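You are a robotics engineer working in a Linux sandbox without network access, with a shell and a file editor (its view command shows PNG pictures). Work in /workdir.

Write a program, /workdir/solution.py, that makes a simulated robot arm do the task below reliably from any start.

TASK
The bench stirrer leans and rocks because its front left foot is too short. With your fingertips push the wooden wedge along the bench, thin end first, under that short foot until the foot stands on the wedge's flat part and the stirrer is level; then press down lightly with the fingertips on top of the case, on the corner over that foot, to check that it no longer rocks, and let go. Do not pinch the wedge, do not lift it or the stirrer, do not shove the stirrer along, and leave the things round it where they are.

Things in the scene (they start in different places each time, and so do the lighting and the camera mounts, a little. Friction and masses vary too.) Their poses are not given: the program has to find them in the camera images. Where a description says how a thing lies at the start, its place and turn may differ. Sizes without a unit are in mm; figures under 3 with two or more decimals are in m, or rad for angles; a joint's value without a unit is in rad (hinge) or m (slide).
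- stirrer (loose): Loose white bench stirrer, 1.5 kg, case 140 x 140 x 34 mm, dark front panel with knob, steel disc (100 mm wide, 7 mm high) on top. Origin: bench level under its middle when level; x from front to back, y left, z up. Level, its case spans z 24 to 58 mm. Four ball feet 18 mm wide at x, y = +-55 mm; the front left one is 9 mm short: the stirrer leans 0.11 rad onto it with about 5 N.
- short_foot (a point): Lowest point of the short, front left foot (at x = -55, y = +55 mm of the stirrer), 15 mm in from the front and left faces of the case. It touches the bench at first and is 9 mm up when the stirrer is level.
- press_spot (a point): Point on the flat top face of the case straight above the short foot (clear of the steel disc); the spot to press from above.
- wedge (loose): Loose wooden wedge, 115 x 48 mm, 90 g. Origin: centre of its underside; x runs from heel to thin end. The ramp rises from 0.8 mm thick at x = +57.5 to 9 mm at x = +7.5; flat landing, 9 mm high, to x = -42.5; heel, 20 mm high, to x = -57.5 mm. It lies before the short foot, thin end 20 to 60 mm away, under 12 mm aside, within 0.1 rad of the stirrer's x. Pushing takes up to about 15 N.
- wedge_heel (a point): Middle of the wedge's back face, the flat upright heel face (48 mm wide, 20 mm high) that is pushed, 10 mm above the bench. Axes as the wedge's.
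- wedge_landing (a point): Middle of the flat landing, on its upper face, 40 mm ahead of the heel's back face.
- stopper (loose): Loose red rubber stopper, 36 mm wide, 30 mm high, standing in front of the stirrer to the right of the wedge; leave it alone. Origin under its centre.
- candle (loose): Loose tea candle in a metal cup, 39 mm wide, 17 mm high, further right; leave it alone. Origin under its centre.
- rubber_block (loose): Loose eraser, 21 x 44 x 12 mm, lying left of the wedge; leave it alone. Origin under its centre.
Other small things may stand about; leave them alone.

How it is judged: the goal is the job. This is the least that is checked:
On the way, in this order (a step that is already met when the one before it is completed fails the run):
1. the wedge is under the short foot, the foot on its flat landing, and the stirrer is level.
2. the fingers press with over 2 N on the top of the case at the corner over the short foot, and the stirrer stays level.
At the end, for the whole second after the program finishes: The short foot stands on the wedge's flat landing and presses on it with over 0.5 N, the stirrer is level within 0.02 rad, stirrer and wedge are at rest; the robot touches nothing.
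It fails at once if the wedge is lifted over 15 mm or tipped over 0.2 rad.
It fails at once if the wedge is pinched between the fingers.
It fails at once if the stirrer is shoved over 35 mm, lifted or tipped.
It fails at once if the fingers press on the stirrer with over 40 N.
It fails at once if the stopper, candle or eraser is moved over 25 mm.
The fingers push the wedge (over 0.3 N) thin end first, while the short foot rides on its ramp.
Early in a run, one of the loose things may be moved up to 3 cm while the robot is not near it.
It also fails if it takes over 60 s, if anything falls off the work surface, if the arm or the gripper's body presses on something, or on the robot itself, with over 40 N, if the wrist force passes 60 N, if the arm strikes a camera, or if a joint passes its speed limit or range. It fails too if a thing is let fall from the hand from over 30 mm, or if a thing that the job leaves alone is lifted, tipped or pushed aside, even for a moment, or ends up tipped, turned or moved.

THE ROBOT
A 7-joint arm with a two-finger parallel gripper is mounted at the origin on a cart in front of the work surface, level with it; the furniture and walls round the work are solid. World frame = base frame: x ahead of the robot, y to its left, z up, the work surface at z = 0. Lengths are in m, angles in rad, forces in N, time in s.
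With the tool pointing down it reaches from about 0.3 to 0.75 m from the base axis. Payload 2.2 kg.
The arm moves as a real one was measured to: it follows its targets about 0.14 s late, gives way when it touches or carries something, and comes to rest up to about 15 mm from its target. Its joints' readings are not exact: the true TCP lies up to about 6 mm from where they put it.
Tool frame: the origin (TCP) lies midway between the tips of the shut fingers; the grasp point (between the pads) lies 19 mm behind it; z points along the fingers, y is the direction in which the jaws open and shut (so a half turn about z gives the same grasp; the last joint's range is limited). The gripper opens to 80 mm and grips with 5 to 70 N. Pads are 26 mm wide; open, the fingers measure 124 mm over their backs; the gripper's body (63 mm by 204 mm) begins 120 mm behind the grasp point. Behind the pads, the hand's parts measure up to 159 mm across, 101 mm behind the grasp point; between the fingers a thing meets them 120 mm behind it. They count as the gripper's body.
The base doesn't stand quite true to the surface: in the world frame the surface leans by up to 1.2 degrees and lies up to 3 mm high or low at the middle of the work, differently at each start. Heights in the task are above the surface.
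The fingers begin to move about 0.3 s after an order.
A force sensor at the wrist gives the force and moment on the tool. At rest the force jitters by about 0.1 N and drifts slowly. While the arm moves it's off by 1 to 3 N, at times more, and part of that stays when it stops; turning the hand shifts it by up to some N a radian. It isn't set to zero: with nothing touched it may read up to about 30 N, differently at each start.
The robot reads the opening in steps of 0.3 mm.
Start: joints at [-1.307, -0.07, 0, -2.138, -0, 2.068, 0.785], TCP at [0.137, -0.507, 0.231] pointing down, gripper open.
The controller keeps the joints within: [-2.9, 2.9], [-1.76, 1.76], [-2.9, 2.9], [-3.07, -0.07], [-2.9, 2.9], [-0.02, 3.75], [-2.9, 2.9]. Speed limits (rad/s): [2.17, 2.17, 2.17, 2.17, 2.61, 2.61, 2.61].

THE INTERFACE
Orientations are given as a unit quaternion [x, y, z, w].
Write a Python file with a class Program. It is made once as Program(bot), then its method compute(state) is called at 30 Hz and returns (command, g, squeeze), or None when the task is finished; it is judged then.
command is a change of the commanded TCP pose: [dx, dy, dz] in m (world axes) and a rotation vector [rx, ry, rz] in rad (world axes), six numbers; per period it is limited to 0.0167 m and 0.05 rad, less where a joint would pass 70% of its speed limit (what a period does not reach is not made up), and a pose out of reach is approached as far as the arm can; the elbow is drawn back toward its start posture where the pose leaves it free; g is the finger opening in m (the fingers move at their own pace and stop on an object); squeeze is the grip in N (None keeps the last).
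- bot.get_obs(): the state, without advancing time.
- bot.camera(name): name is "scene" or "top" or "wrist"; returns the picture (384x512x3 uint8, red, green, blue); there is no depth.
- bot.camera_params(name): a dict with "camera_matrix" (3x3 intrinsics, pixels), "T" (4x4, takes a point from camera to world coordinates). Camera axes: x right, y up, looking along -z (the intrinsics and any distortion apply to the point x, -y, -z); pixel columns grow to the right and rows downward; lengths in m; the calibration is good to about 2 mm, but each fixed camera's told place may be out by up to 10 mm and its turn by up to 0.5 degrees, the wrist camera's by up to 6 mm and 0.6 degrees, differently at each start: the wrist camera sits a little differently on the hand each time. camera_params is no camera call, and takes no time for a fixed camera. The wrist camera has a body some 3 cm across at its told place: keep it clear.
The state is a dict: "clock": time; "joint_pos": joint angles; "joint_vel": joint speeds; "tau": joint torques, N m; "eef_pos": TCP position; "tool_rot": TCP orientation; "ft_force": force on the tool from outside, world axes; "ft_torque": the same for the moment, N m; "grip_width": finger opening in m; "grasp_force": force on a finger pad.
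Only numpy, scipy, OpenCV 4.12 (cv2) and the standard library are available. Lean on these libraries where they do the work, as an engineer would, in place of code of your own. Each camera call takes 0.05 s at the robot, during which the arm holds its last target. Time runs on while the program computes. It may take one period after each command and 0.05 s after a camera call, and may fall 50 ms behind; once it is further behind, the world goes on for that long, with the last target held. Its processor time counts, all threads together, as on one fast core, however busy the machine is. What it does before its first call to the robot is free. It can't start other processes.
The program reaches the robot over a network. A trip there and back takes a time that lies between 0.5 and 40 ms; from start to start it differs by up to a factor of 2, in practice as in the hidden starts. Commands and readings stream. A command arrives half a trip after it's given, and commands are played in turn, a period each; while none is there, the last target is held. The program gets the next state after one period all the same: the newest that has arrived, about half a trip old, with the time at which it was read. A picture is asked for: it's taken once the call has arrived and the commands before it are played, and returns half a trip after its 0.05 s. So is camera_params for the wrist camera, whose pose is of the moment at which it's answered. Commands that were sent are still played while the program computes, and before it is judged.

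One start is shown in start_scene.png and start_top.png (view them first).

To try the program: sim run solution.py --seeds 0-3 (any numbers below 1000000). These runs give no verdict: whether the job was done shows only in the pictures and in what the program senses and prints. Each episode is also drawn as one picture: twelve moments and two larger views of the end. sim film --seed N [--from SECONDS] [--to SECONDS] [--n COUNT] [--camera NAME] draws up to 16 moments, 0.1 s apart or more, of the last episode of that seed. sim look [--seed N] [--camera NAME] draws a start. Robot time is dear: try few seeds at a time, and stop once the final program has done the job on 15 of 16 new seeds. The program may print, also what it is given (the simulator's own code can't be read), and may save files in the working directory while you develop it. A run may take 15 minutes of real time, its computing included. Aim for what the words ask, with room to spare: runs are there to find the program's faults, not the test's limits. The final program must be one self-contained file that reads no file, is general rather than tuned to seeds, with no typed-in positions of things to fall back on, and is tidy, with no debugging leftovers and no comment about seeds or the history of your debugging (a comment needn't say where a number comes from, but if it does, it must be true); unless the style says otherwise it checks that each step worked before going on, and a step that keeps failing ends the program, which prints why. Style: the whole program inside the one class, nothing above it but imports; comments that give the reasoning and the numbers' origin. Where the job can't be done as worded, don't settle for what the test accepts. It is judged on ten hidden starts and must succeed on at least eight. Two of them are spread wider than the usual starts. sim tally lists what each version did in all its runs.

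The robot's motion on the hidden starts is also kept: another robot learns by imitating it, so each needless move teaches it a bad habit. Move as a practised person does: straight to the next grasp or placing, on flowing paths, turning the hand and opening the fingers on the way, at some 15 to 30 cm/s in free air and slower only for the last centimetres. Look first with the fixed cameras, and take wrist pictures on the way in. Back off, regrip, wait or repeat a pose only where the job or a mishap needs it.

View /workdir/start_scene.png

View /workdir/start_top.png

```bash
cd /workdir; ls -la; sim --help; sim run --help; sim look --help; sim film --help; nproc; python3 -c "import scipy,cv2,numpy;print(scipy.__version__,cv2.__version__,numpy.__version__)"
```

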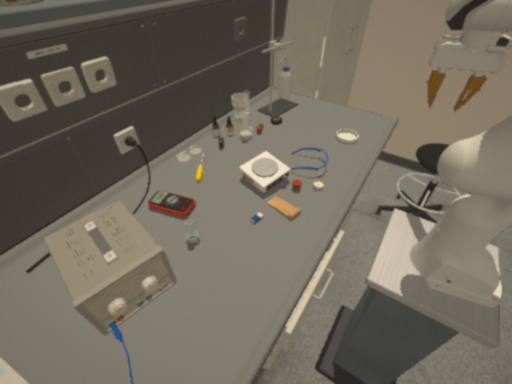

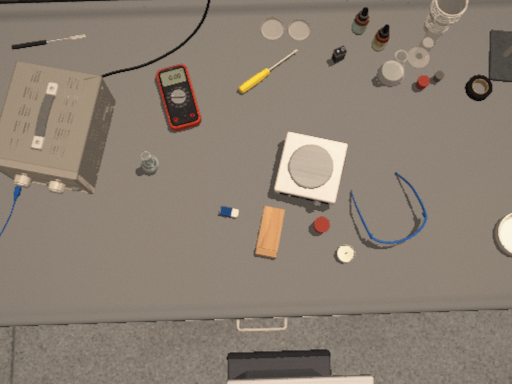

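```text
total 536
drwxr-xr-x  3 agent agent   4096 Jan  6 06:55 .
drwxr-xr-x 23 root  root    4096 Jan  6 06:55 ..
drwxr-xr-x  2 agent agent   4096 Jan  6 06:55 pics
-rw-r--r--  1 agent agent 261339 Jan  1  1970 start_scene.png
-rw-r--r--  1 agent agent 270711 Jan  1  1970 start_top.png
usage: sim [-h] {run,look,film,tally} ...

positional arguments:
  {run,look,film,tally}

options:
  -h, --help            show this help message and exit
usage: sim run [-h] [--seeds SEEDS] [--film] program

positional arguments:
  program

options:
  -h, --help     show this help message and exit
  --seeds SEEDS
  --film
usage: sim look [-h] [--seed SEED] [--camera CAMERA]

options:
  -h, --help       show this help message and exit
  --seed SEED
  --camera CAMERA
usage: sim film [-h] [--seed SEED] [--from START] [--to STOP] [--n N]
                [--camera CAMERA]

options:
  -h, --help       show this help message and exit
  --seed SEED
  --from START
  --to STOP
  --n N
  --camera CAMERA
4
1.16.1 4.12.0 2.3.5
```

```bash
cd /workdir; mkdir -p dev; cat > dev/grab.py <<'E'
import numpy as np, pickle, time
class Program:
    def __init__(s,bot):
        s.bot=bot
    def compute(s,st):
        d={'st':st}
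        for n in ('top','scene','wrist'):
            d[n]=s.bot.camera(n); d[n+'_p']=s.bot.camera_params(n)
        import glob
        k=len(glob.glob('/workdir/dev/g_*.pkl'))
        pickle.dump(d,open('/workdir/dev/g_%d.pkl'%int(time.time()*1000),'wb'))
        np.set_printoptions(precision=4,suppress=True)
        print(st); 
        for n in ('top','scene','wrist'): print(n,d[n+'_p'])
        return None
E
sim run dev/grab.py --seeds 0-1; ls dev pics; sim look --seed 2 --camera wrist; sim tally
```

```text
seed 0: ran (1.54 s)
  peaks (forces smoothed over 0.04 s; joint_speed as a share of its limit): {'wrist_N': 0.04, 'joint_speed': 0.0}
  printed:
    {'clock': 0.0, 'joint_pos': array([-1.307 , -0.0708,  0.    , -2.1384, -0.    ,  2.0679,  0.785 ]), 'joint_vel': array([-0.0008,  0.0002, -0.0005,  0.0001,  0.0002,  0.001 ,  0.    ]), 'tau': array([ -0.0913, -27.1561,  -0.1529,  22.7364,   0.556 ,   2.4444,
            -0.0118]), 'eef_pos': array([ 0.1369, -0.5068,  0.2313]), 'tool_rot': array([ 0.794 , -0.608 ,  0.0001,  0.0001]), 'ft_force': array([ 2.3467,  4.2791, -7.1527]), 'ft_torque': array([ 0.1436, -0.0131,  0.0363]), 'grasp_force': 0.0, 'grip_width': 0.080372}
    top {'camera_matrix': array([[602.1168,   0.    , 244.0095],
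           [  0.    , 602.1168, 194.7787],
           [  0.    ,   0.    ,   1.    ]]), 'T': array([[-0.0003,  0.9835, -0.1812,  0.3026],
           [-1.    , -0.0019, -0.0089,  0.1215],
           [-0.0091,  0.1812,  0.9834,  1.3624],
           [ 0.    ,  0.    ,  0.    ,  1.    ]])}
    scene {'camera_matrix': array([[265.3786,   0.    , 257.066 ],
           [  0.    , 265.3786, 191.7294],
           [  0.    ,   0.    ,   1.    ]]), 'T': array([[-0.8679,  0.3342, -0.3676,  0.1975],
           [-0.4962, -0.6175,  0.6102,  0.6112],
           [-0.023 ,  0.712 ,  0.7018,  0.6519],
           [ 0.    ,  0.    ,  0.    ,  1.    ]])}
    wrist {'camera_matrix': array([[407.1461,   0.    , 259.4454],
           [  0.    , 407.1461, 188.1553],
           [  0.    ,   0.    ,   1.    ]]), 'T': array([[-0.9655,  0.2527,  0.0633,  0.1471],
           [-0.2605, -0.9364, -0.235 , -0.5791],
           [-0.0001, -0.2433,  0.9699,  0.4173],
           [ 0.    ,  0.    ,  0.    ,  1.    ]])}
seed 1: ran (1.55 s)
  peaks (forces smoothed over 0.04 s; joint_speed as a share of its limit): {'wrist_N': 0.04, 'joint_speed': 0.0}
  printed:
    {'clock': 0.0, 'joint_pos': array([-1.307 , -0.0708,  0.    , -2.1384,  0.    ,  2.0679,  0.785 ]), 'joint_vel': array([-0.0007, -0.0003,  0.0008,  0.0004,  0.0004,  0.0005,  0.0004]), 'tau': array([  0.4441, -27.3372,   0.4217,  22.7031,   0.5807,   2.4343,
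            -0.0134]), 'eef_pos': array([ 0.1369, -0.5068,  0.2313]), 'tool_rot': array([ 0.794 , -0.608 ,  0.0001,  0.0001]), 'ft_force': array([ 0.5733, -4.2443, -1.8489]), 'ft_torque': array([ 0.015 , -0.0163,  0.0147]), 'grasp_force': 0.0, 'grip_width': 0.080372}
    top {'camera_matrix': array([[602.1168,   0.    , 244.0095],
           [  0.    , 602.1168, 194.7787],
           [  0.    ,   0.    ,   1.    ]]), 'T': array([[-0.0189,  0.9898, -0.1413,  0.3193],
           [-0.9998, -0.0184,  0.0052,  0.1289],
           [ 0.0025,  0.1414,  0.99  ,  1.3553],
           [ 0.    ,  0.    ,  0.    ,  1.    ]])}
    scene {'camera_matrix': array([[265.3786,   0.    , 257.066 ],
           [  0.    , 265.3786, 191.7294],
           [  0.    ,   0.    ,   1.    ]]), 'T': array([[-0.8338,  0.3928, -0.3878,  0.2259],
           [-0.5519, -0.5818,  0.5974,  0.6387],
           [ 0.0091,  0.7122,  0.7019,  0.6468],
           [ 0.    ,  0.    ,  0.    ,  1.    ]])}
    wrist {'camera_matrix': array([[407.1461,   0.    , 259.4454],
           [  0.    , 407.1461, 188.1553],
           [  0.    ,   0.    ,   1.    ]]), 'T': array([[-0.9655,  0.2527,  0.0633,  0.1471],
           [-0.2605, -0.9364, -0.235 , -0.5791],
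           [-0.0001, -0.2433,  0.9699,  0.4173],
           [ 0.    ,  0.    ,  0.    ,  1.    ]])}
2 run
dev:
g_1799218566327.pkl
g_1799218566342.pkl
grab.py

pics:
picture: /workdir/pics/look_1.png
version 1, dev/grab.py: 2 runs, on seeds 0-1; peak wrist force 0 N, highest fall 0 mm, largest shift of a thing to be left alone 0 mm
The program as it stands hasn't run.
```

```bash
cd /workdir; for s in 3 4 5 6 7 8; do sim look --seed $s --camera top; done; for s in 3 4; do sim look --seed $s --camera scene; done; python3 - <<'E'
import pickle,glob,cv2,numpy as np
ims=[]
for f in sorted(glob.glob('dev/g_*.pkl')):
    d=pickle.load(open(f,'rb'))
    ims.append(np.hstack([d[n] for n in('top','scene','wrist')]))
cv2.imwrite('dev/a.png',np.vstack(ims)[...,::-1])
E
ls -la pics
```

View /workdir/dev/a.png

```text
picture: /workdir/pics/look_2.png
picture: /workdir/pics/look_3.png
picture: /workdir/pics/look_4.png
picture: /workdir/pics/look_5.png
picture: /workdir/pics/look_6.png
picture: /workdir/pics/look_7.png
picture: /workdir/pics/look_8.png
picture: /workdir/pics/look_9.png
total 2408
drwxr-xr-x 2 agent agent   4096 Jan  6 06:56 .
drwxr-xr-x 4 agent agent   4096 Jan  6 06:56 ..
-rw-r--r-- 1 agent agent 273855 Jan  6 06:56 look_1.png
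-rw-r--r-- 1 agent agent 270040 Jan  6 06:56 look_2.png
-rw-r--r-- 1 agent agent 270415 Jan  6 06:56 look_3.png
-rw-r--r-- 1 agent agent 270857 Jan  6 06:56 look_4.png
-rw-r--r-- 1 agent agent 268230 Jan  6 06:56 look_5.png
-rw-r--r-- 1 agent agent 270536 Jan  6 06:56 look_6.png
-rw-r--r-- 1 agent agent 270949 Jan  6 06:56 look_7.png
-rw-r--r-- 1 agent agent 269399 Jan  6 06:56 look_8.png
-rw-r--r-- 1 agent agent 270337 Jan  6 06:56 look_9.png
```

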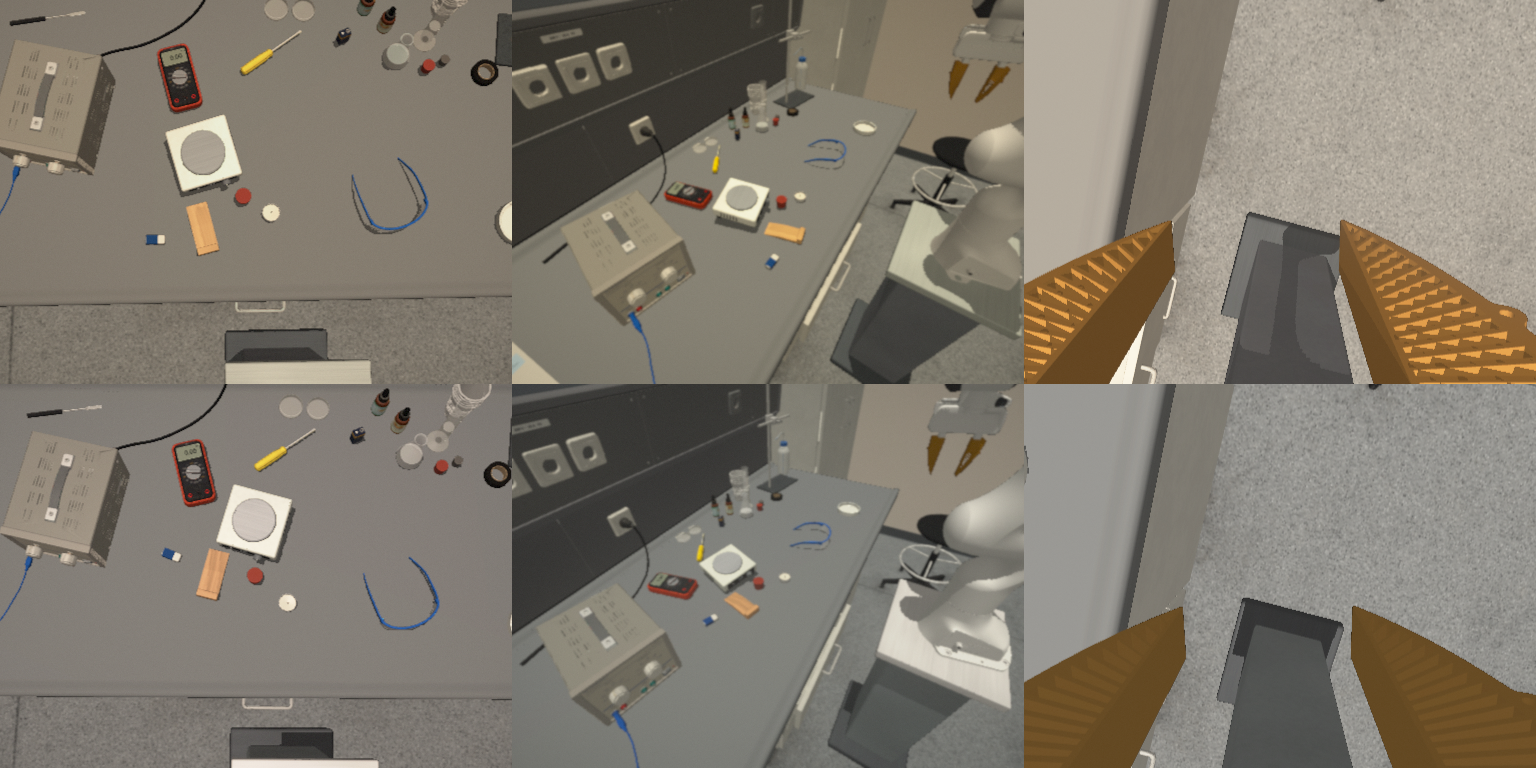

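```bash
cd /workdir; python3 - <<'E'
import pickle,glob,cv2,numpy as np
ims=[cv2.resize(cv2.imread('pics/look_%d.png'%i)[70:320,110:400],None,fx=2.2,fy=2.2,interpolation=cv2.INTER_CUBIC) for i in range(2,8)]
cv2.imwrite('dev/a.png',np.vstack([np.hstack(ims[:3]),np.hstack(ims[3:])]))
E
```

View /workdir/dev/a.png

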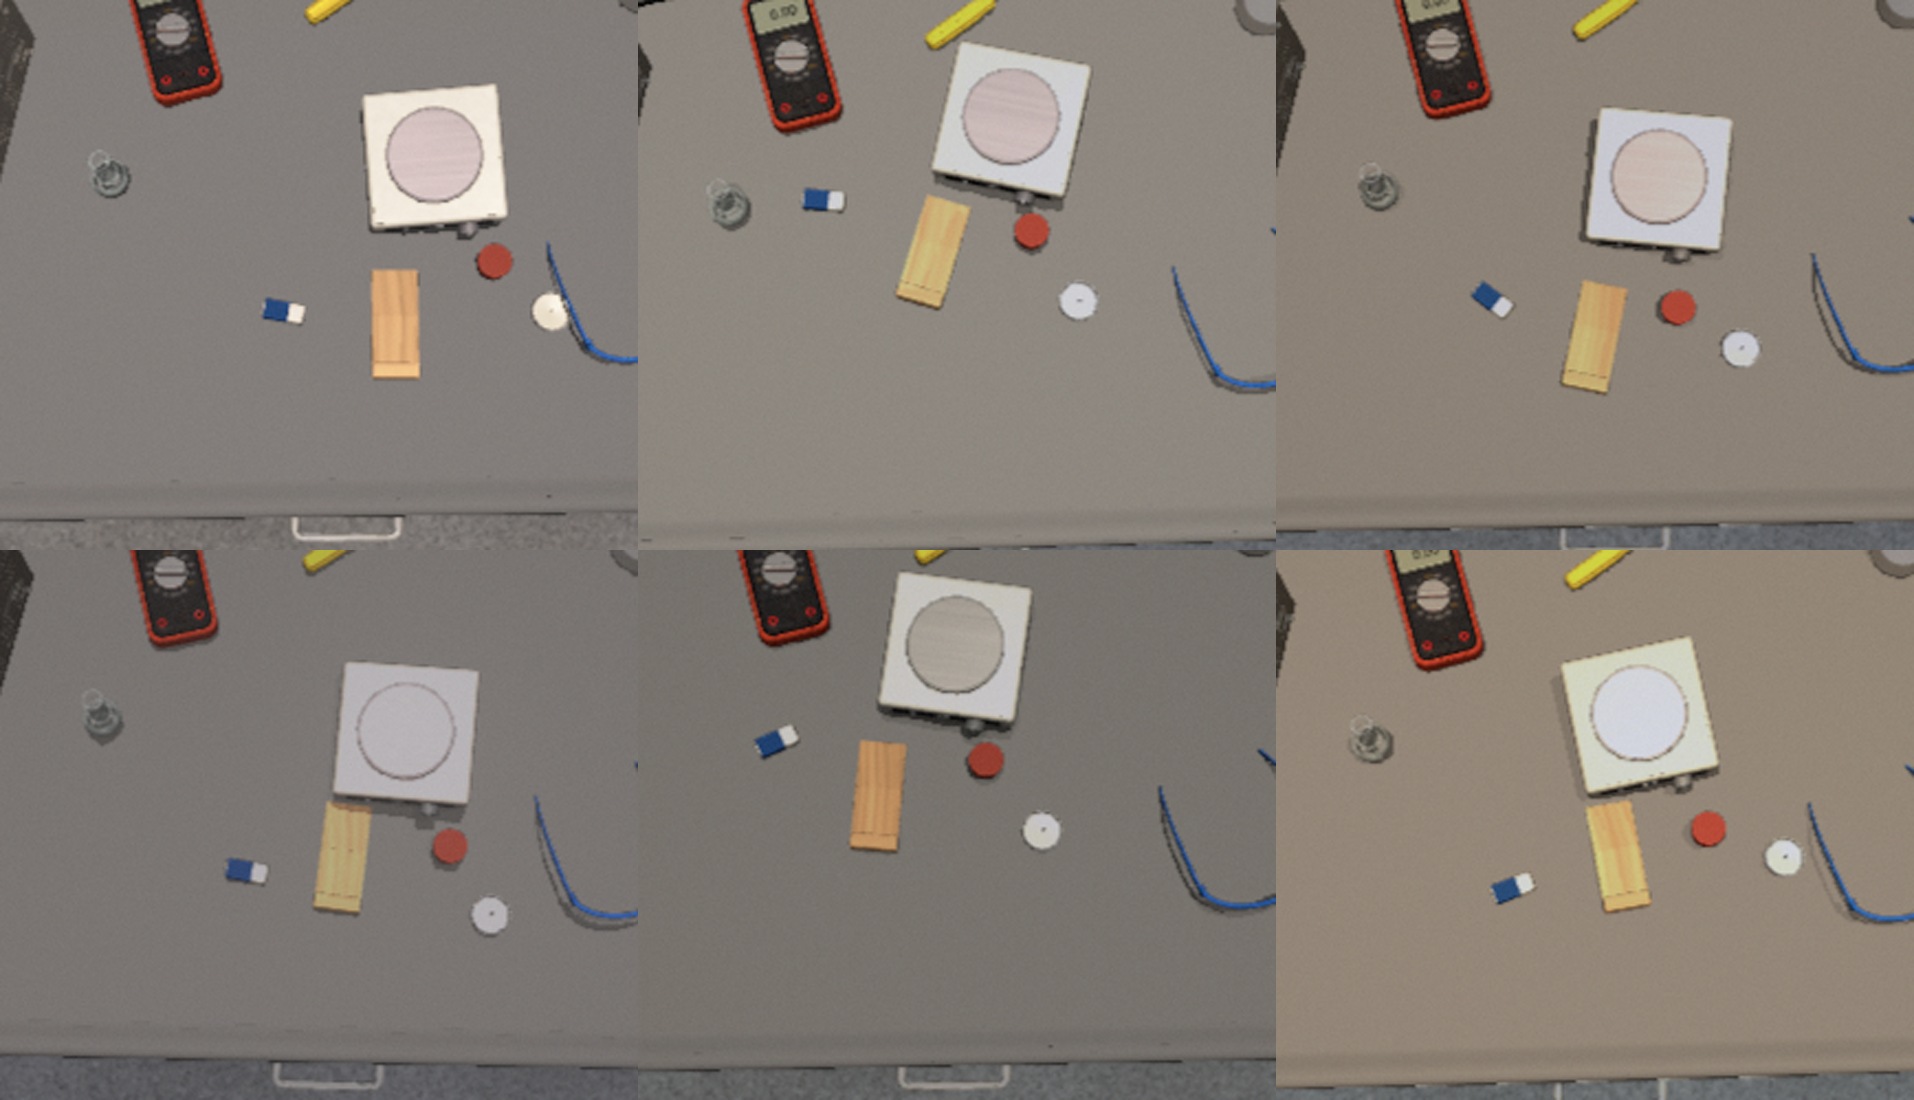

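```bash
cd /workdir; cat > dev/coarse.py <<'E'
import numpy as np, cv2
def project(cam,P):
    K,T=cam
    q=(np.atleast_2d(P)-T[:3,3])@T[:3,:3]*[1,-1,-1]
    return q[:,:2]/q[:,2:]*[K[0,0],K[1,1]]+K[:2,2]
def backproject(cam,uv,z):
    K,T=cam
    d=np.c_[(uv-K[:2,2])/[K[0,0],-K[1,1]],-np.ones(len(uv))]@T[:3,:3].T
    return T[:3,3]+d*((z-T[2,3])/d[:,2:])
def rects(mask,cam,z,size):
    out=[]
    for c in cv2.findContours(mask.astype(np.uint8),cv2.RETR_EXTERNAL,cv2.CHAIN_APPROX_NONE)[0]:
        if len(c)<40: continue
        xy=backproject(cam,c[:,0].astype(float),z)[:,:2].astype(np.float32)*1000
        mid,(a,b),ang=cv2.minAreaRect(xy)
        if a<b: a,b,ang=b,a,ang+90
        mis=abs(a/size[0]-1)+abs(b/size[1]-1)+1-cv2.contourArea(xy)/max(a*b,1)
        out.append((mis,np.array(mid)/1000,np.radians(ang)))
    return out
def coarse(img,cam):
    f=cv2.GaussianBlur(img,(0,0),0.7).astype(np.float32)
    bench=np.median(f[96:288,128:384].reshape(-1,3),0)
    n=f/bench
    wood=(n[...,0]-n[...,2])/(n[...,0]+n[...,2]+1e-3)
    W=rects((wood>0.17)&(n[...,0]>1.0),cam,0.009,(115,48))
    S=[]
    for th in (1.15,1.25,1.4):
        m=cv2.morphologyEx(((n.min(2)>th)&(wood<0.15)).astype(np.uint8),cv2.MORPH_OPEN,np.ones((3,3)))
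        S+=rects(m,cam,0.058,(140,140))
    W.sort(key=lambda r:r[0]);S.sort(key=lambda r:r[0])
    w,s=W[0],S[0]
    wy=w[2]
    if np.dot([np.cos(wy),np.sin(wy)],s[1]-w[1])<0: wy+=np.pi
    wy=(wy+np.pi)%(2*np.pi)-np.pi
    sy=wy+(s[2]-wy+np.pi/4)%(np.pi/2)-np.pi/4
    return np.r_[w[1],wy],np.r_[s[1],sy],[round(r[0],2) for r in W[:2]],[round(r[0],2) for r in S[:4]]
E
python3 - <<'E'
import sys;sys.path.insert(0,'dev')
from coarse import *
import pickle,glob
np.set_printoptions(precision=3,suppress=True)
for f in sorted(glob.glob('dev/g_*.pkl')):
    d=pickle.load(open(f,'rb'));cam=(d['top_p']['camera_matrix'],d['top_p']['T'])
    print(coarse(d['top'],cam))
    from scipy.spatial.transform import Rotation as R
    E=np.eye(4);E[:3,:3]=R.from_quat(d['st']['tool_rot']).as_matrix();E[:3,3]=d['st']['eef_pos']
    print(np.round(np.linalg.inv(E)@d['wrist_p']['T'],5).tolist())
for i in range(2,8): print(coarse(cv2.imread('pics/look_%d.png'%i)[...,::-1].copy(),cam))
E
cat > dev/explore.py <<'E'
import numpy as np, pickle, time, cv2
from scipy.spatial.transform import Rotation as R
exec(open('/workdir/dev/coarse.py').read())
class Program:
    def __init__(s,bot):
        s.bot=bot; s.gen=s.run(); s.log=[]; s.pics=[]
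    def compute(s,st):
        s.st=st
        c=next(s.gen,None)
        s.log.append((st,s.p.copy(),s.R.as_quat(),s.tag))
        if c is None: pickle.dump((s.log,s.pics),open('/workdir/dev/e_%d.pkl'%int(time.time()*1000),'wb'))
        return c
    def pic(s,n='wrist'):
        t0=s.bot.get_obs()
        im=s.bot.camera(n); t1=s.bot.get_obs(); p=s.bot.camera_params(n); t2=s.bot.get_obs()
        s.pics.append((n,im,p,t0,t1,t2,s.tag)); return im,(p['camera_matrix'],p['T'])
    def cmd(s,p,yaw):
        Rn=R.from_euler('z',yaw)*R.from_euler('x',np.pi)
        c=np.r_[p-s.p,(Rn*s.R.inv()).as_rotvec()]; s.p=p.copy(); s.R=Rn; s.yaw=yaw
        return c,0.0,20
    def move(s,p,yaw,T,polar=False,pics=()):
        p0=s.p.copy();y0=s.yaw;n=int(T*30);p=np.array(p)
        pol=lambda p:np.array([np.hypot(p[0],p[1]),np.arctan2(p[1],p[0]),p[2]])
        for i in range(1,n+1):
            u=i/n;u=u*u*(3-2*u)
            if polar:
                a=pol(p0)+(pol(p)-pol(p0))*u;q=np.array([a[0]*np.cos(a[1]),a[0]*np.sin(a[1]),a[2]])
            else:q=p0+(p-p0)*u
            if i in pics:s.pic()
            yield s.cmd(q,y0+(yaw-y0)*u)
    def run(s):
        s.tag='start';s.p=s.st['eef_pos'].copy();s.R=R.from_quat(s.st['tool_rot']);m=s.R.as_matrix();s.yaw=np.arctan2(m[1,0],m[0,0])
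        w,t,_,_=coarse(*s.pic('top'));s.pic();print(w,t)
        d=np.array([np.cos(w[2]),np.sin(w[2])]);heel=w[:2]-0.0575*d;Y=w[2]+np.pi/2
        s.tag='go'
        yield from s.move(np.r_[heel-0.03*d,0.2],Y,3.2,True,(70,80,88))
        yield from s.move(s.p,Y,0.6);s.pic();s.pic('top');s.pic('scene')
        for z in (0.12,0.06,0.03):
            s.tag='z%.2f'%z
            yield from s.move(np.r_[s.p[:2],z],Y,0.7)
            yield from s.move(s.p,Y,0.5);s.pic()
        s.tag='touch';f0=s.st['ft_force'].copy()
        while s.st['ft_force'][2]-f0[2]<6 and s.p[2]>-0.04: yield s.cmd(s.p-[0,0,0.0006],Y)
        zb=s.st['eef_pos'][2];print('bench',zb,s.p);s.pic()
        s.tag='up'
        for i in range(25): yield s.cmd(s.p+[0,0,0.15*(zb+0.008-s.st['eef_pos'][2])*0.5],Y)
        s.pic();s.pic('scene');s.tag='push'
        foot=t[:2]+R.from_euler('z',t[2]).apply([-0.055,0.055,0])[:2]
        L=np.linalg.norm(foot-heel);d=(foot-heel)/L
        for i in range(int((L-0.04+0.02)/0.0013)):
            if i%12==0:s.pic()
            yield s.cmd(s.p+np.r_[d*0.0013,0.05*(zb+0.008-s.st['eef_pos'][2])],Y)
        yield from s.move(s.p,Y,0.5);s.pic();s.pic('scene');s.pic('top')
        s.tag='back'
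        yield from s.move(s.p-np.r_[d*0.02,0],Y,0.6)
        yield from s.move(s.p+[0,0,0.08],Y,0.8,pics=(12,20));yield from s.move(s.p,Y,0.4);s.pic()
E
sim run dev/explore.py --seeds 0
```

```text
(array([0.438, 0.217, 0.237]), array([0.602, 0.211, 0.274]), [0.1, 0.96], [0.05, 0.06, 0.08, 1.5])
[[-0.00026, 0.96988, 0.24357, 0.07256], [1.0, 0.00021, 0.0002, 0.00901], [0.00014, 0.24357, -0.96988, -0.18603], [0.0, 0.0, 0.0, 1.0]]
(array([ 0.564,  0.206, -0.253]), array([ 0.677,  0.112, -0.28 ]), [0.14, 0.92], [0.05, 0.06, 0.07, 1.48])
[[-0.00025, 0.96988, 0.24357, 0.07256], [1.0, 0.00021, 0.0002, 0.00901], [0.00014, 0.24357, -0.96988, -0.18603], [0.0, 0.0, 0.0, 1.0]]
(array([ 0.501,  0.031, -0.002]), array([ 0.668, -0.009,  0.07 ]), [0.1, 0.92], [0.06, 0.07, 0.09, 1.15])
(array([ 0.578,  0.134, -0.296]), array([ 0.708,  0.053, -0.212]), [0.17, 0.96], [0.07, 0.08, 0.13, 1.45])
(array([ 0.488,  0.11 , -0.206]), array([ 0.644,  0.044, -0.099]), [0.19, 0.98], [0.1, 0.12, 0.19, 1.5])
(array([ 0.519,  0.085, -0.132]), array([ 0.64 ,  0.021, -0.087]), [0.18, 0.97], [0.07, 0.09, 0.13, 1.44])
(array([ 0.584,  0.192, -0.087]), array([ 0.731,  0.111, -0.137]), [0.1, 0.94], [0.06, 0.06, 0.07, 1.31])
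(array([0.519, 0.085, 0.166]), array([0.659, 0.064, 0.21 ]), [0.37, 0.97], [0.08, 0.11, 0.19, 1.02])
seed 0: ran (19.23 s)
  peaks (forces smoothed over 0.04 s; joint_speed as a share of its limit): {'wrist_N': 6.57, 'joint_speed': 0.26}
  printed:
    [ 0.56359424  0.20605746 -0.25268951] [ 0.67711395  0.11150397 -0.27988398]
    bench 0.0038264060009979874 [ 0.47887293  0.22793325 -0.0024    ]
seed 0 drawn, picture: /workdir/pics/film_3_0.png
1 run
```

View /workdir/pics/film_3_0.png

```bash
cd /workdir; python3 -c "import matplotlib;print(matplotlib.__version__)"; python3 - <<'E'
import pickle,glob,cv2,numpy as np
np.set_printoptions(precision=1,suppress=True,linewidth=200)
from scipy.spatial.transform import Rotation as R
log,pics=pickle.load(open(sorted(glob.glob('dev/e_*.pkl'))[-1],'rb'))
f0=log[0][0]['ft_force']
for st,p,q,tag in log[::5]:
    print('%.2f'%st['clock'],tag,p*1e3,(st['eef_pos']-p)*1e3,(R.from_quat(st['tool_rot'])*R.from_quat(q).inv()).as_rotvec()*57.3,st['ft_force']-f0,'%.1f %.1f'%(st['grip_width']*1e3,st['grasp_force']))
for n,im,p,t0,t1,t2,tag in pics: print(n,tag,t0['clock'],t1['clock'],t2['clock'])
ims=[p[1] for p in pics if p[0]=='wrist'][1:]
ims=ims[:9]+ims[-7:]
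cv2.imwrite('dev/a.png',np.vstack([np.hstack(ims[i:i+4]) for i in range(0,16,4)])[...,::-1])
E
```

View /workdir/dev/a.png

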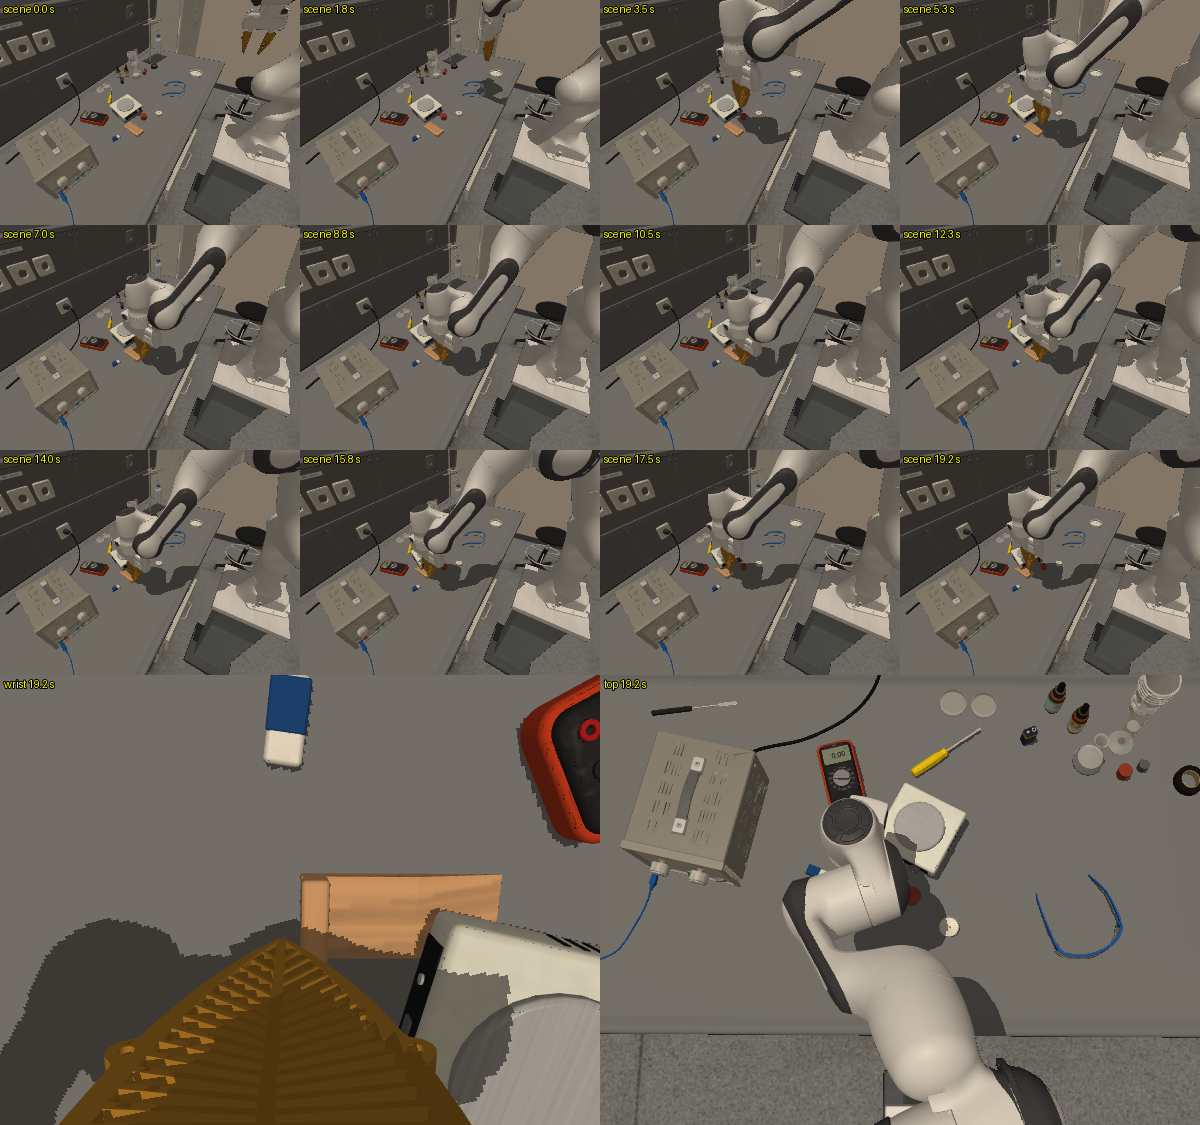

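```text
0.00 go [ 137.2 -506.7  231.3] [-0.3 -0.1  0. ] [-0. -0. -0.] [0. 0. 0.] 80.4 0.0
0.33 go [ 146.8 -504.   230.9] [-9.8 -2.7  0.4] [-0.  -0.  -1.7] [-0.4 -0.1  0.1] 80.4 0.0
0.49 go [ 168.9 -497.2  230.1] [-25.9  -7.8   1.1] [-0.   0.  -4.6] [-1.1  0.  -0. ] 80.4 0.0
0.66 go [ 201.4 -485.2  229. ] [-38.4 -13.8   2.3] [-0.1  0.1 -7.1] [-1.3  0.   0. ] 67.3 0.0
0.82 go [ 242.  -466.5  227.4] [-47.  -20.5   3.4] [-0.1  0.2 -9.1] [-1.4 -0.6  0.1] 50.6 0.0
0.99 go [ 288.  -440.   225.6] [-53.1 -28.7   4.1] [ -0.1   0.4 -10.7] [-0.7 -0.1 -0.6] 34.1 0.0
1.16 go [ 336.5 -404.6  223.6] [-56.4 -38.4   4.4] [ -0.1   0.6 -12.1] [-0.5 -0.4  0. ] 17.3 0.0
1.32 go [ 384.3 -360.1  221.4] [-55.7 -49.2   4.5] [ -0.2   0.7 -13.2] [-1.4 -0.6 -0.3] 2.0 0.0
1.49 go [ 428.5 -306.9  219. ] [-51.5 -59.6   4.5] [ -0.4   0.7 -13.9] [-0.2 -0.1  0.1] 0.6 0.0
1.66 go [ 466.4 -246.4  216.6] [-44.1 -68.1   4.4] [ -0.5   0.7 -14.4] [-0.3 -0.6  0.4] 0.6 0.0
1.82 go [ 496.  -180.7  214.2] [-34.4 -74.1   4.5] [ -0.6   0.6 -14.6] [-0.4 -0.5  0.1] 0.6 0.0
1.99 go [ 516.2 -112.5  211.8] [-23.6 -77.2   4.5] [ -0.6   0.5 -14.5] [-0.3 -0.3 -0. ] 0.6 0.0
2.16 go [526.8 -44.5 209.4] [-12.7 -77.    4.5] [ -0.7   0.4 -14. ] [-1.  -0.6 -0.6] 0.6 0.0
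2.33 go [528.7  20.1 207.3] [ -2.8 -73.7   4.4] [ -0.8   0.3 -13.3] [-0.4  0.1  0.3] 0.6 0.0
2.59 go [523.5  79.  205.3] [  3.4 -34.3   3.2] [-0.8  0.2 -7.3] [-1.7  2.  -0.2] 0.6 0.0
2.76 go [513.5 130.  203.5] [  9.4 -54.6   3.8] [-0.9  0.2 -9.9] [ 0.1 -1.3 -0.8] 0.6 0.0
3.02 go [501.5 171.4 202.1] [  8.4 -29.7   2.6] [-0.7  0.2 -5.9] [-1.6 -0.3  0.5] 0.6 0.0
3.18 go [490.1 202.2 200.9] [ 11.3 -33.8   3. ] [-0.8  0.1 -6.7] [-0.8 -1.9 -0.4] 0.6 0.0
3.45 go [481.9 221.3 200.2] [  5.9 -16.8   2.5] [-0.7  0.1 -3.8] [-1.2 -0.8  0.4] 0.6 0.0
3.62 go [478.9 227.9 200. ] [  3.6 -11.2   2.3] [-0.7  0.1 -2.5] [-1.  -1.5 -0.8] 0.6 0.0
3.78 go [478.9 227.9 200. ] [-0.3 -2.7  2.1] [-0.7  0.1 -1.1] [-0.9 -1.1  0.1] 0.6 0.0
3.95 go [478.9 227.9 200. ] [-0.8 -1.9  2. ] [-0.6  0.1 -0.8] [-0.9 -1.2 -0.1] 0.6 0.0
4.12 go [478.9 227.9 200. ] [-0.1 -3.1  1.8] [-0.6  0.2 -0.8] [-0.6 -1.4 -0.1] 0.6 0.0
4.53 z0.12 [478.9 227.9 198. ] [-0.3 -2.6  3.4] [-0.5  0.2 -0.7] [-0.7 -1.  -0.2] 0.6 0.0
4.69 z0.12 [478.9 227.9 179.3] [ 0.1 -2.4 21. ] [-0.4  0.2 -0.7] [-0.9 -1.4  0.7] 0.6 0.0
4.86 z0.12 [478.9 227.9 151.5] [ 0.5 -1.  36.1] [ 0.   0.  -0.7] [-0.5 -1.7  0.7] 0.6 0.0
5.03 z0.12 [478.9 227.9 127.6] [-0.4  0.2 33.3] [ 0.5  0.2 -0.5] [-0.5 -1.3  0. ] 0.6 0.0
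5.19 z0.12 [478.9 227.9 120. ] [-1.2 -0.2 12.7] [ 0.6  0.6 -0. ] [-1.  -2.2 -0.9] 0.6 0.0
5.36 z0.12 [478.9 227.9 120. ] [-1.7 -0.  -2.1] [0.6 1.  0.1] [-0.7 -1.1 -0.5] 0.6 0.0
5.53 z0.12 [478.9 227.9 120. ] [-1.5  0.2 -3.4] [0.6 1.  0.1] [-0.6 -1.5  0.3] 0.6 0.0
5.69 z0.06 [478.9 227.9 119.6] [-1.4  0.4 -3.2] [0.5 0.9 0.2] [-0.8 -1.4  0. ] 0.6 0.0
5.96 z0.06 [478.9 227.9 108.1] [-1.   0.2  8.1] [0.4 0.8 0.2] [-0.7 -1.2 -0.2] 0.6 0.0
6.12 z0.06 [478.9 227.9  87.9] [ 0.   0.4 25.2] [0.6 0.5 0.2] [-0.7 -1.1  0.7] 0.6 0.0
6.29 z0.06 [478.9 227.9  68.6] [-0.2  0.2 28.3] [0.6 0.4 0.4] [-1.2 -1.7  0.8] 0.6 0.0
6.46 z0.06 [478.9 227.9  60. ] [-1.  -0.3 14.7] [0.6 0.6 0.4] [-0.9 -1.3 -0.6] 0.6 0.0
6.62 z0.06 [478.9 227.9  60. ] [-1.6 -0.2 -0.2] [0.6 0.9 0.4] [-1.  -1.1 -0.6] 0.6 0.0
6.79 z0.06 [478.9 227.9  60. ] [-1.6 -0.4 -2.8] [0.5 0.9 0.4] [-0.8 -1.  -0.3] 0.6 0.0
6.96 z0.06 [478.9 227.9  60. ] [-1.4 -0.4 -3. ] [0.4 0.8 0.5] [-0.9 -1.  -0.1] 0.6 0.0
7.22 z0.03 [478.9 227.9  55.7] [-1.1 -0.8  1.1] [0.3 0.8 0.5] [-0.9 -0.9 -0. ] 0.6 0.0
7.39 z0.03 [478.9 227.9  46.1] [-0.3 -1.  10.6] [0.3 0.6 0.5] [-0.8 -1.2  0.5] 0.6 0.0
7.56 z0.03 [478.9 227.9  35.9] [ 0.5 -0.6 15.6] [0.3 0.5 0.5] [-0.5 -0.9  0.4] 0.6 0.0
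7.72 z0.03 [478.9 227.9  30.2] [ 0.1 -0.4 10.6] [0.4 0.5 0.5] [-1.  -0.9 -0.5] 0.6 0.0
7.89 z0.03 [478.9 227.9  30. ] [-0.4 -0.6  1.6] [0.4 0.7 0.4] [-0.4 -1.  -0.2] 0.6 0.0
8.06 z0.03 [478.9 227.9  30. ] [-0.6 -1.  -0.8] [0.3 0.7 0.4] [-0.6 -1.2  0. ] 0.6 0.0
8.22 z0.03 [478.9 227.9  30. ] [-0.4 -1.1 -0.9] [0.2 0.6 0.5] [-0.7 -1.2  0.3] 0.6 0.0
8.49 touch [478.9 227.9  27.6] [-0.2 -1.4  1.4] [0.1 0.6 0.5] [-0.7 -1.3  0.2] 0.6 0.0
8.66 touch [478.9 227.9  24.6] [ 0.3 -1.6  4.3] [0.1 0.5 0.5] [-0.9 -1.4  0.1] 0.6 0.0
8.82 touch [478.9 227.9  21.6] [ 0.6 -1.6  5.7] [0.  0.4 0.5] [-0.8 -1.1 -0.2] 0.6 0.0
8.99 touch [478.9 227.9  18.6] [ 0.7 -1.7  5.5] [0.  0.4 0.5] [-0.9 -1.5  0.4] 0.6 0.0
9.16 touch [478.9 227.9  15.6] [ 0.7 -1.8  5. ] [-0.   0.4  0.5] [-0.5 -1.1  0.1] 0.6 0.0
9.32 touch [478.9 227.9  12.6] [ 0.7 -2.   4.9] [-0.1  0.4  0.5] [-0.6 -1.1  0.1] 0.6 0.0
9.49 touch [478.9 227.9   9.6] [ 0.7 -2.1  5. ] [-0.1  0.4  0.5] [-0.8 -1.3 -0.1] 0.6 0.0
9.66 touch [478.9 227.9   6.6] [ 0.8 -2.2  5. ] [-0.1  0.4  0.5] [-0.7 -1.7  0.2] 0.6 0.0
9.82 touch [478.9 227.9   3.6] [ 0.8 -2.3  5. ] [-0.2  0.4  0.6] [-0.4 -1.4  0.1] 0.6 0.0
9.99 touch [478.9 227.9   0.6] [ 0.7 -2.5  5. ] [-0.2  0.4  0.6] [-1.1 -1.2  0.1] 0.6 0.0
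10.16 touch [478.9 227.9  -2.4] [ 0.8 -2.4  6.2] [-0.2  0.3  0.6] [-2.2 -1.7  5.8] 0.6 3.0
10.43 up [478.9 227.9   0.6] [ 0.8 -2.5  3.2] [-0.3  0.3  0.6] [-2.2 -1.8  6.4] 0.6 3.1
10.59 up [478.9 227.9   3.6] [ 0.8 -2.5  0.2] [-0.3  0.3  0.6] [-2.2 -1.6  6.6] 0.6 3.2
10.76 up [478.9 227.9   6.6] [ 0.9 -2.5 -2.7] [-0.3  0.2  0.7] [-2.6 -1.9  5.7] 0.6 2.7
10.93 up [478.9 227.9   9.6] [ 1.  -2.4 -5.6] [-0.3  0.2  0.7] [-2.5 -1.6  3.9] 0.6 1.9
11.09 up [478.9 227.9  12.5] [ 1.1 -2.4 -8.3] [-0.4  0.2  0.7] [-1.5 -1.2  2. ] 0.6 0.9
11.53 push [485.1 226.   14.3] [-4.5 -1.  -9.8] [-0.4  0.1  0.6] [-1.2 -1.  -0.3] 0.6 0.0
11.69 push [491.3 224.1  15.9] [-6.4 -0.5 -9.5] [-0.4 -0.2  0.4] [-1.  -1.6  0.2] 0.6 0.0
11.96 push [497.5 222.1  16.6] [-4.1 -1.5 -5. ] [-0.4 -0.5 -0.2] [-0.1 -1.3 -0.2] 0.6 0.0
12.12 push [503.7 220.2  16.4] [-7.5 -0.5 -2.9] [-0.4 -0.6 -0.3] [-0.6 -1.2 -0.2] 0.6 0.0
12.29 push [509.9 218.3  15.6] [-9.6 -0.5  0.4] [-0.5 -0.7 -0.3] [-1.2 -0.9 -0.2] 0.6 0.0
12.56 push [516.1 216.4  14.3] [-9.6 -0.5  2.4] [-0.5 -0.7 -0.3] [-1.1 -0.7  0.2] 0.6 0.2
12.72 push [522.3 214.4  13.2] [-11.4   0.4   2.7] [-0.5 -0.7 -0.3] [-1.2 -1.   0.5] 0.6 0.2
12.98 push [528.5 212.5  12.5] [-9.3  0.2  1.6] [-0.6 -0.7 -0.3] [-0.9 -1.4  0.4] 0.6 0.2
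13.15 push [534.7 210.6  12. ] [-13.7   1.9   2. ] [-0.7 -0.4 -0.3] [-3.  -0.5  1. ] 0.6 1.3
13.42 push [540.9 208.6  11.5] [-17.9   3.5   2.4] [-0.7  0.2 -0.2] [-5.8  0.4  2.8] 0.6 2.8
13.58 push [547.2 206.7  10.9] [-21.7   5.    3. ] [-0.7  0.3 -0.2] [-5.8  0.2  2.7] 0.6 2.9
13.75 push [553.4 204.8  10.4] [-23.2   5.6   3.5] [-0.7  0.4 -0.2] [-5.8  0.5  3. ] 0.6 3.0
14.02 push [559.6 202.9   9.9] [-20.4   4.9   3.9] [-0.6  0.3 -0.2] [-5.7  0.3  3.4] 0.6 3.0
14.18 push [565.8 200.9   9.4] [-22.3   5.7   4.4] [-0.6  0.3 -0.2] [-5.8  0.3  3.7] 0.6 3.0
14.45 push [572.  199.    8.9] [-18.7   4.6   4.8] [-0.6  0.2 -0.2] [-5.3  0.   3.9] 0.6 3.1
14.62 push [578.2 197.1   8.5] [-20.6   5.3   5.2] [-0.6  0.2 -0.2] [-5.5 -0.   3.7] 0.6 3.0
14.78 push [584.4 195.1   8. ] [-21.4   5.7   5.7] [-0.6  0.2 -0.2] [-5.4  0.3  4.2] 0.6 3.0
15.05 push [590.6 193.2   7.6] [-19.3   5.2   6.1] [-0.6  0.2 -0.2] [-5.5 -0.2  4.7] 0.6 3.0
15.22 push [590.6 193.2   7.6] [-14.7   3.9   6. ] [-0.6  0.2 -0.2] [-5.1 -0.   4.7] 0.6 3.2
15.38 push [590.6 193.2   7.6] [-11.9   3.3   6. ] [-0.6  0.1 -0.3] [-5.2 -0.4  4.7] 0.6 3.1
15.55 push [590.6 193.2   7.6] [-11.5   3.3   6. ] [-0.6  0.1 -0.3] [-5.2 -0.4  4.4] 0.6 3.0
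15.96 back [587.  194.3   7.6] [-7.9  2.2  6. ] [-0.6  0.1 -0.3] [-5.2 -0.3  4.6] 0.6 3.0
16.12 back [579.5 196.7   7.6] [-0.4 -0.2  6. ] [-0.6  0.1 -0.3] [-5.  -0.3  4.4] 0.6 3.0
16.29 back [572.9 198.7   7.6] [ 5.4 -2.1  5.5] [-0.6  0.2 -0.2] [-1.8 -0.9  1.5] 0.6 0.8
16.46 back [571.5 199.1   9.1] [ 4.3 -3.1  0.9] [-0.6  0.2 -0.2] [-0.6 -1.4  0.1] 0.6 0.0
16.62 back [571.5 199.1  24. ] [  2.5  -3.5 -15.8] [-0.6  0.3 -0.2] [-0.6 -1.   0.1] 0.6 0.0
16.79 back [571.5 199.1  47.6] [  4.   -3.  -35.9] [-0.5  0.  -0.2] [-0.6 -1.3 -1.5] 0.6 0.0
17.06 back [571.5 199.1  71.1] [  5.7  -2.5 -34.2] [-0.4 -0.3 -0.2] [-0.3 -1.5 -0.2] 0.6 0.0
17.32 back [571.5 199.1  86. ] [  5.2  -2.8 -18. ] [-0.4 -0.4 -0.3] [-0.9 -1.2  0.4] 0.6 0.0
17.49 back [571.5 199.1  87.6] [ 4.5 -3.  -9.8] [-0.4 -0.4 -0.3] [-0.7 -1.5 -0.2] 0.6 0.0
17.66 back [571.5 199.1  87.6] [ 4.3 -3.1 -7.3] [-0.4 -0.4 -0.3] [-1.  -1.1 -0.5] 0.6 0.0
17.82 back [571.5 199.1  87.6] [ 4.1 -3.2 -7.3] [-0.4 -0.4 -0.3] [-0.9 -1.1 -0.5] 0.6 0.0
top start 0.0 0.0667 0.0667
wrist start 0.0667 0.1333 0.1583
wrist go 2.4583 2.5417 2.5583
wrist go 2.8917 2.9667 2.9833
wrist go 3.25 3.325 3.35
wrist go 4.25 4.325 4.35
top go 4.35 4.425 4.425
scene go 4.425 4.4917 4.4917
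wrist z0.12 5.6917 5.7667 5.7917
wrist z0.06 6.9917 7.0667 7.0917
wrist z0.03 8.2917 8.375 8.3917
wrist touch 10.1917 10.275 10.2917
wrist up 11.125 11.2 11.225
scene up 11.225 11.2917 11.2917
wrist push 11.2917 11.3667 11.3917
wrist push 11.7917 11.8667 11.8917
wrist push 12.2917 12.375 12.3917
wrist push 12.7917 12.8667 12.8833
wrist push 13.2833 13.3583 13.3833
wrist push 13.7833 13.8583 13.8833
wrist push 14.2833 14.3667 14.3833
wrist push 14.7833 14.8583 14.8833
wrist push 15.5833 15.6583 15.6833
scene push 15.6833 15.7583 15.7583
top push 15.7583 15.825 15.825
wrist back 16.7917 16.875 16.8917
wrist back 17.1583 17.2333 17.2583
wrist back 17.825 17.9 17.925
Traceback (most recent call last):
  File "<string>", line 1, in <module>
    import matplotlib;print(matplotlib.__version__)
    ^^^^^^^^^^^^^^^^^
ModuleNotFoundError: No module named 'matplotlib'
```

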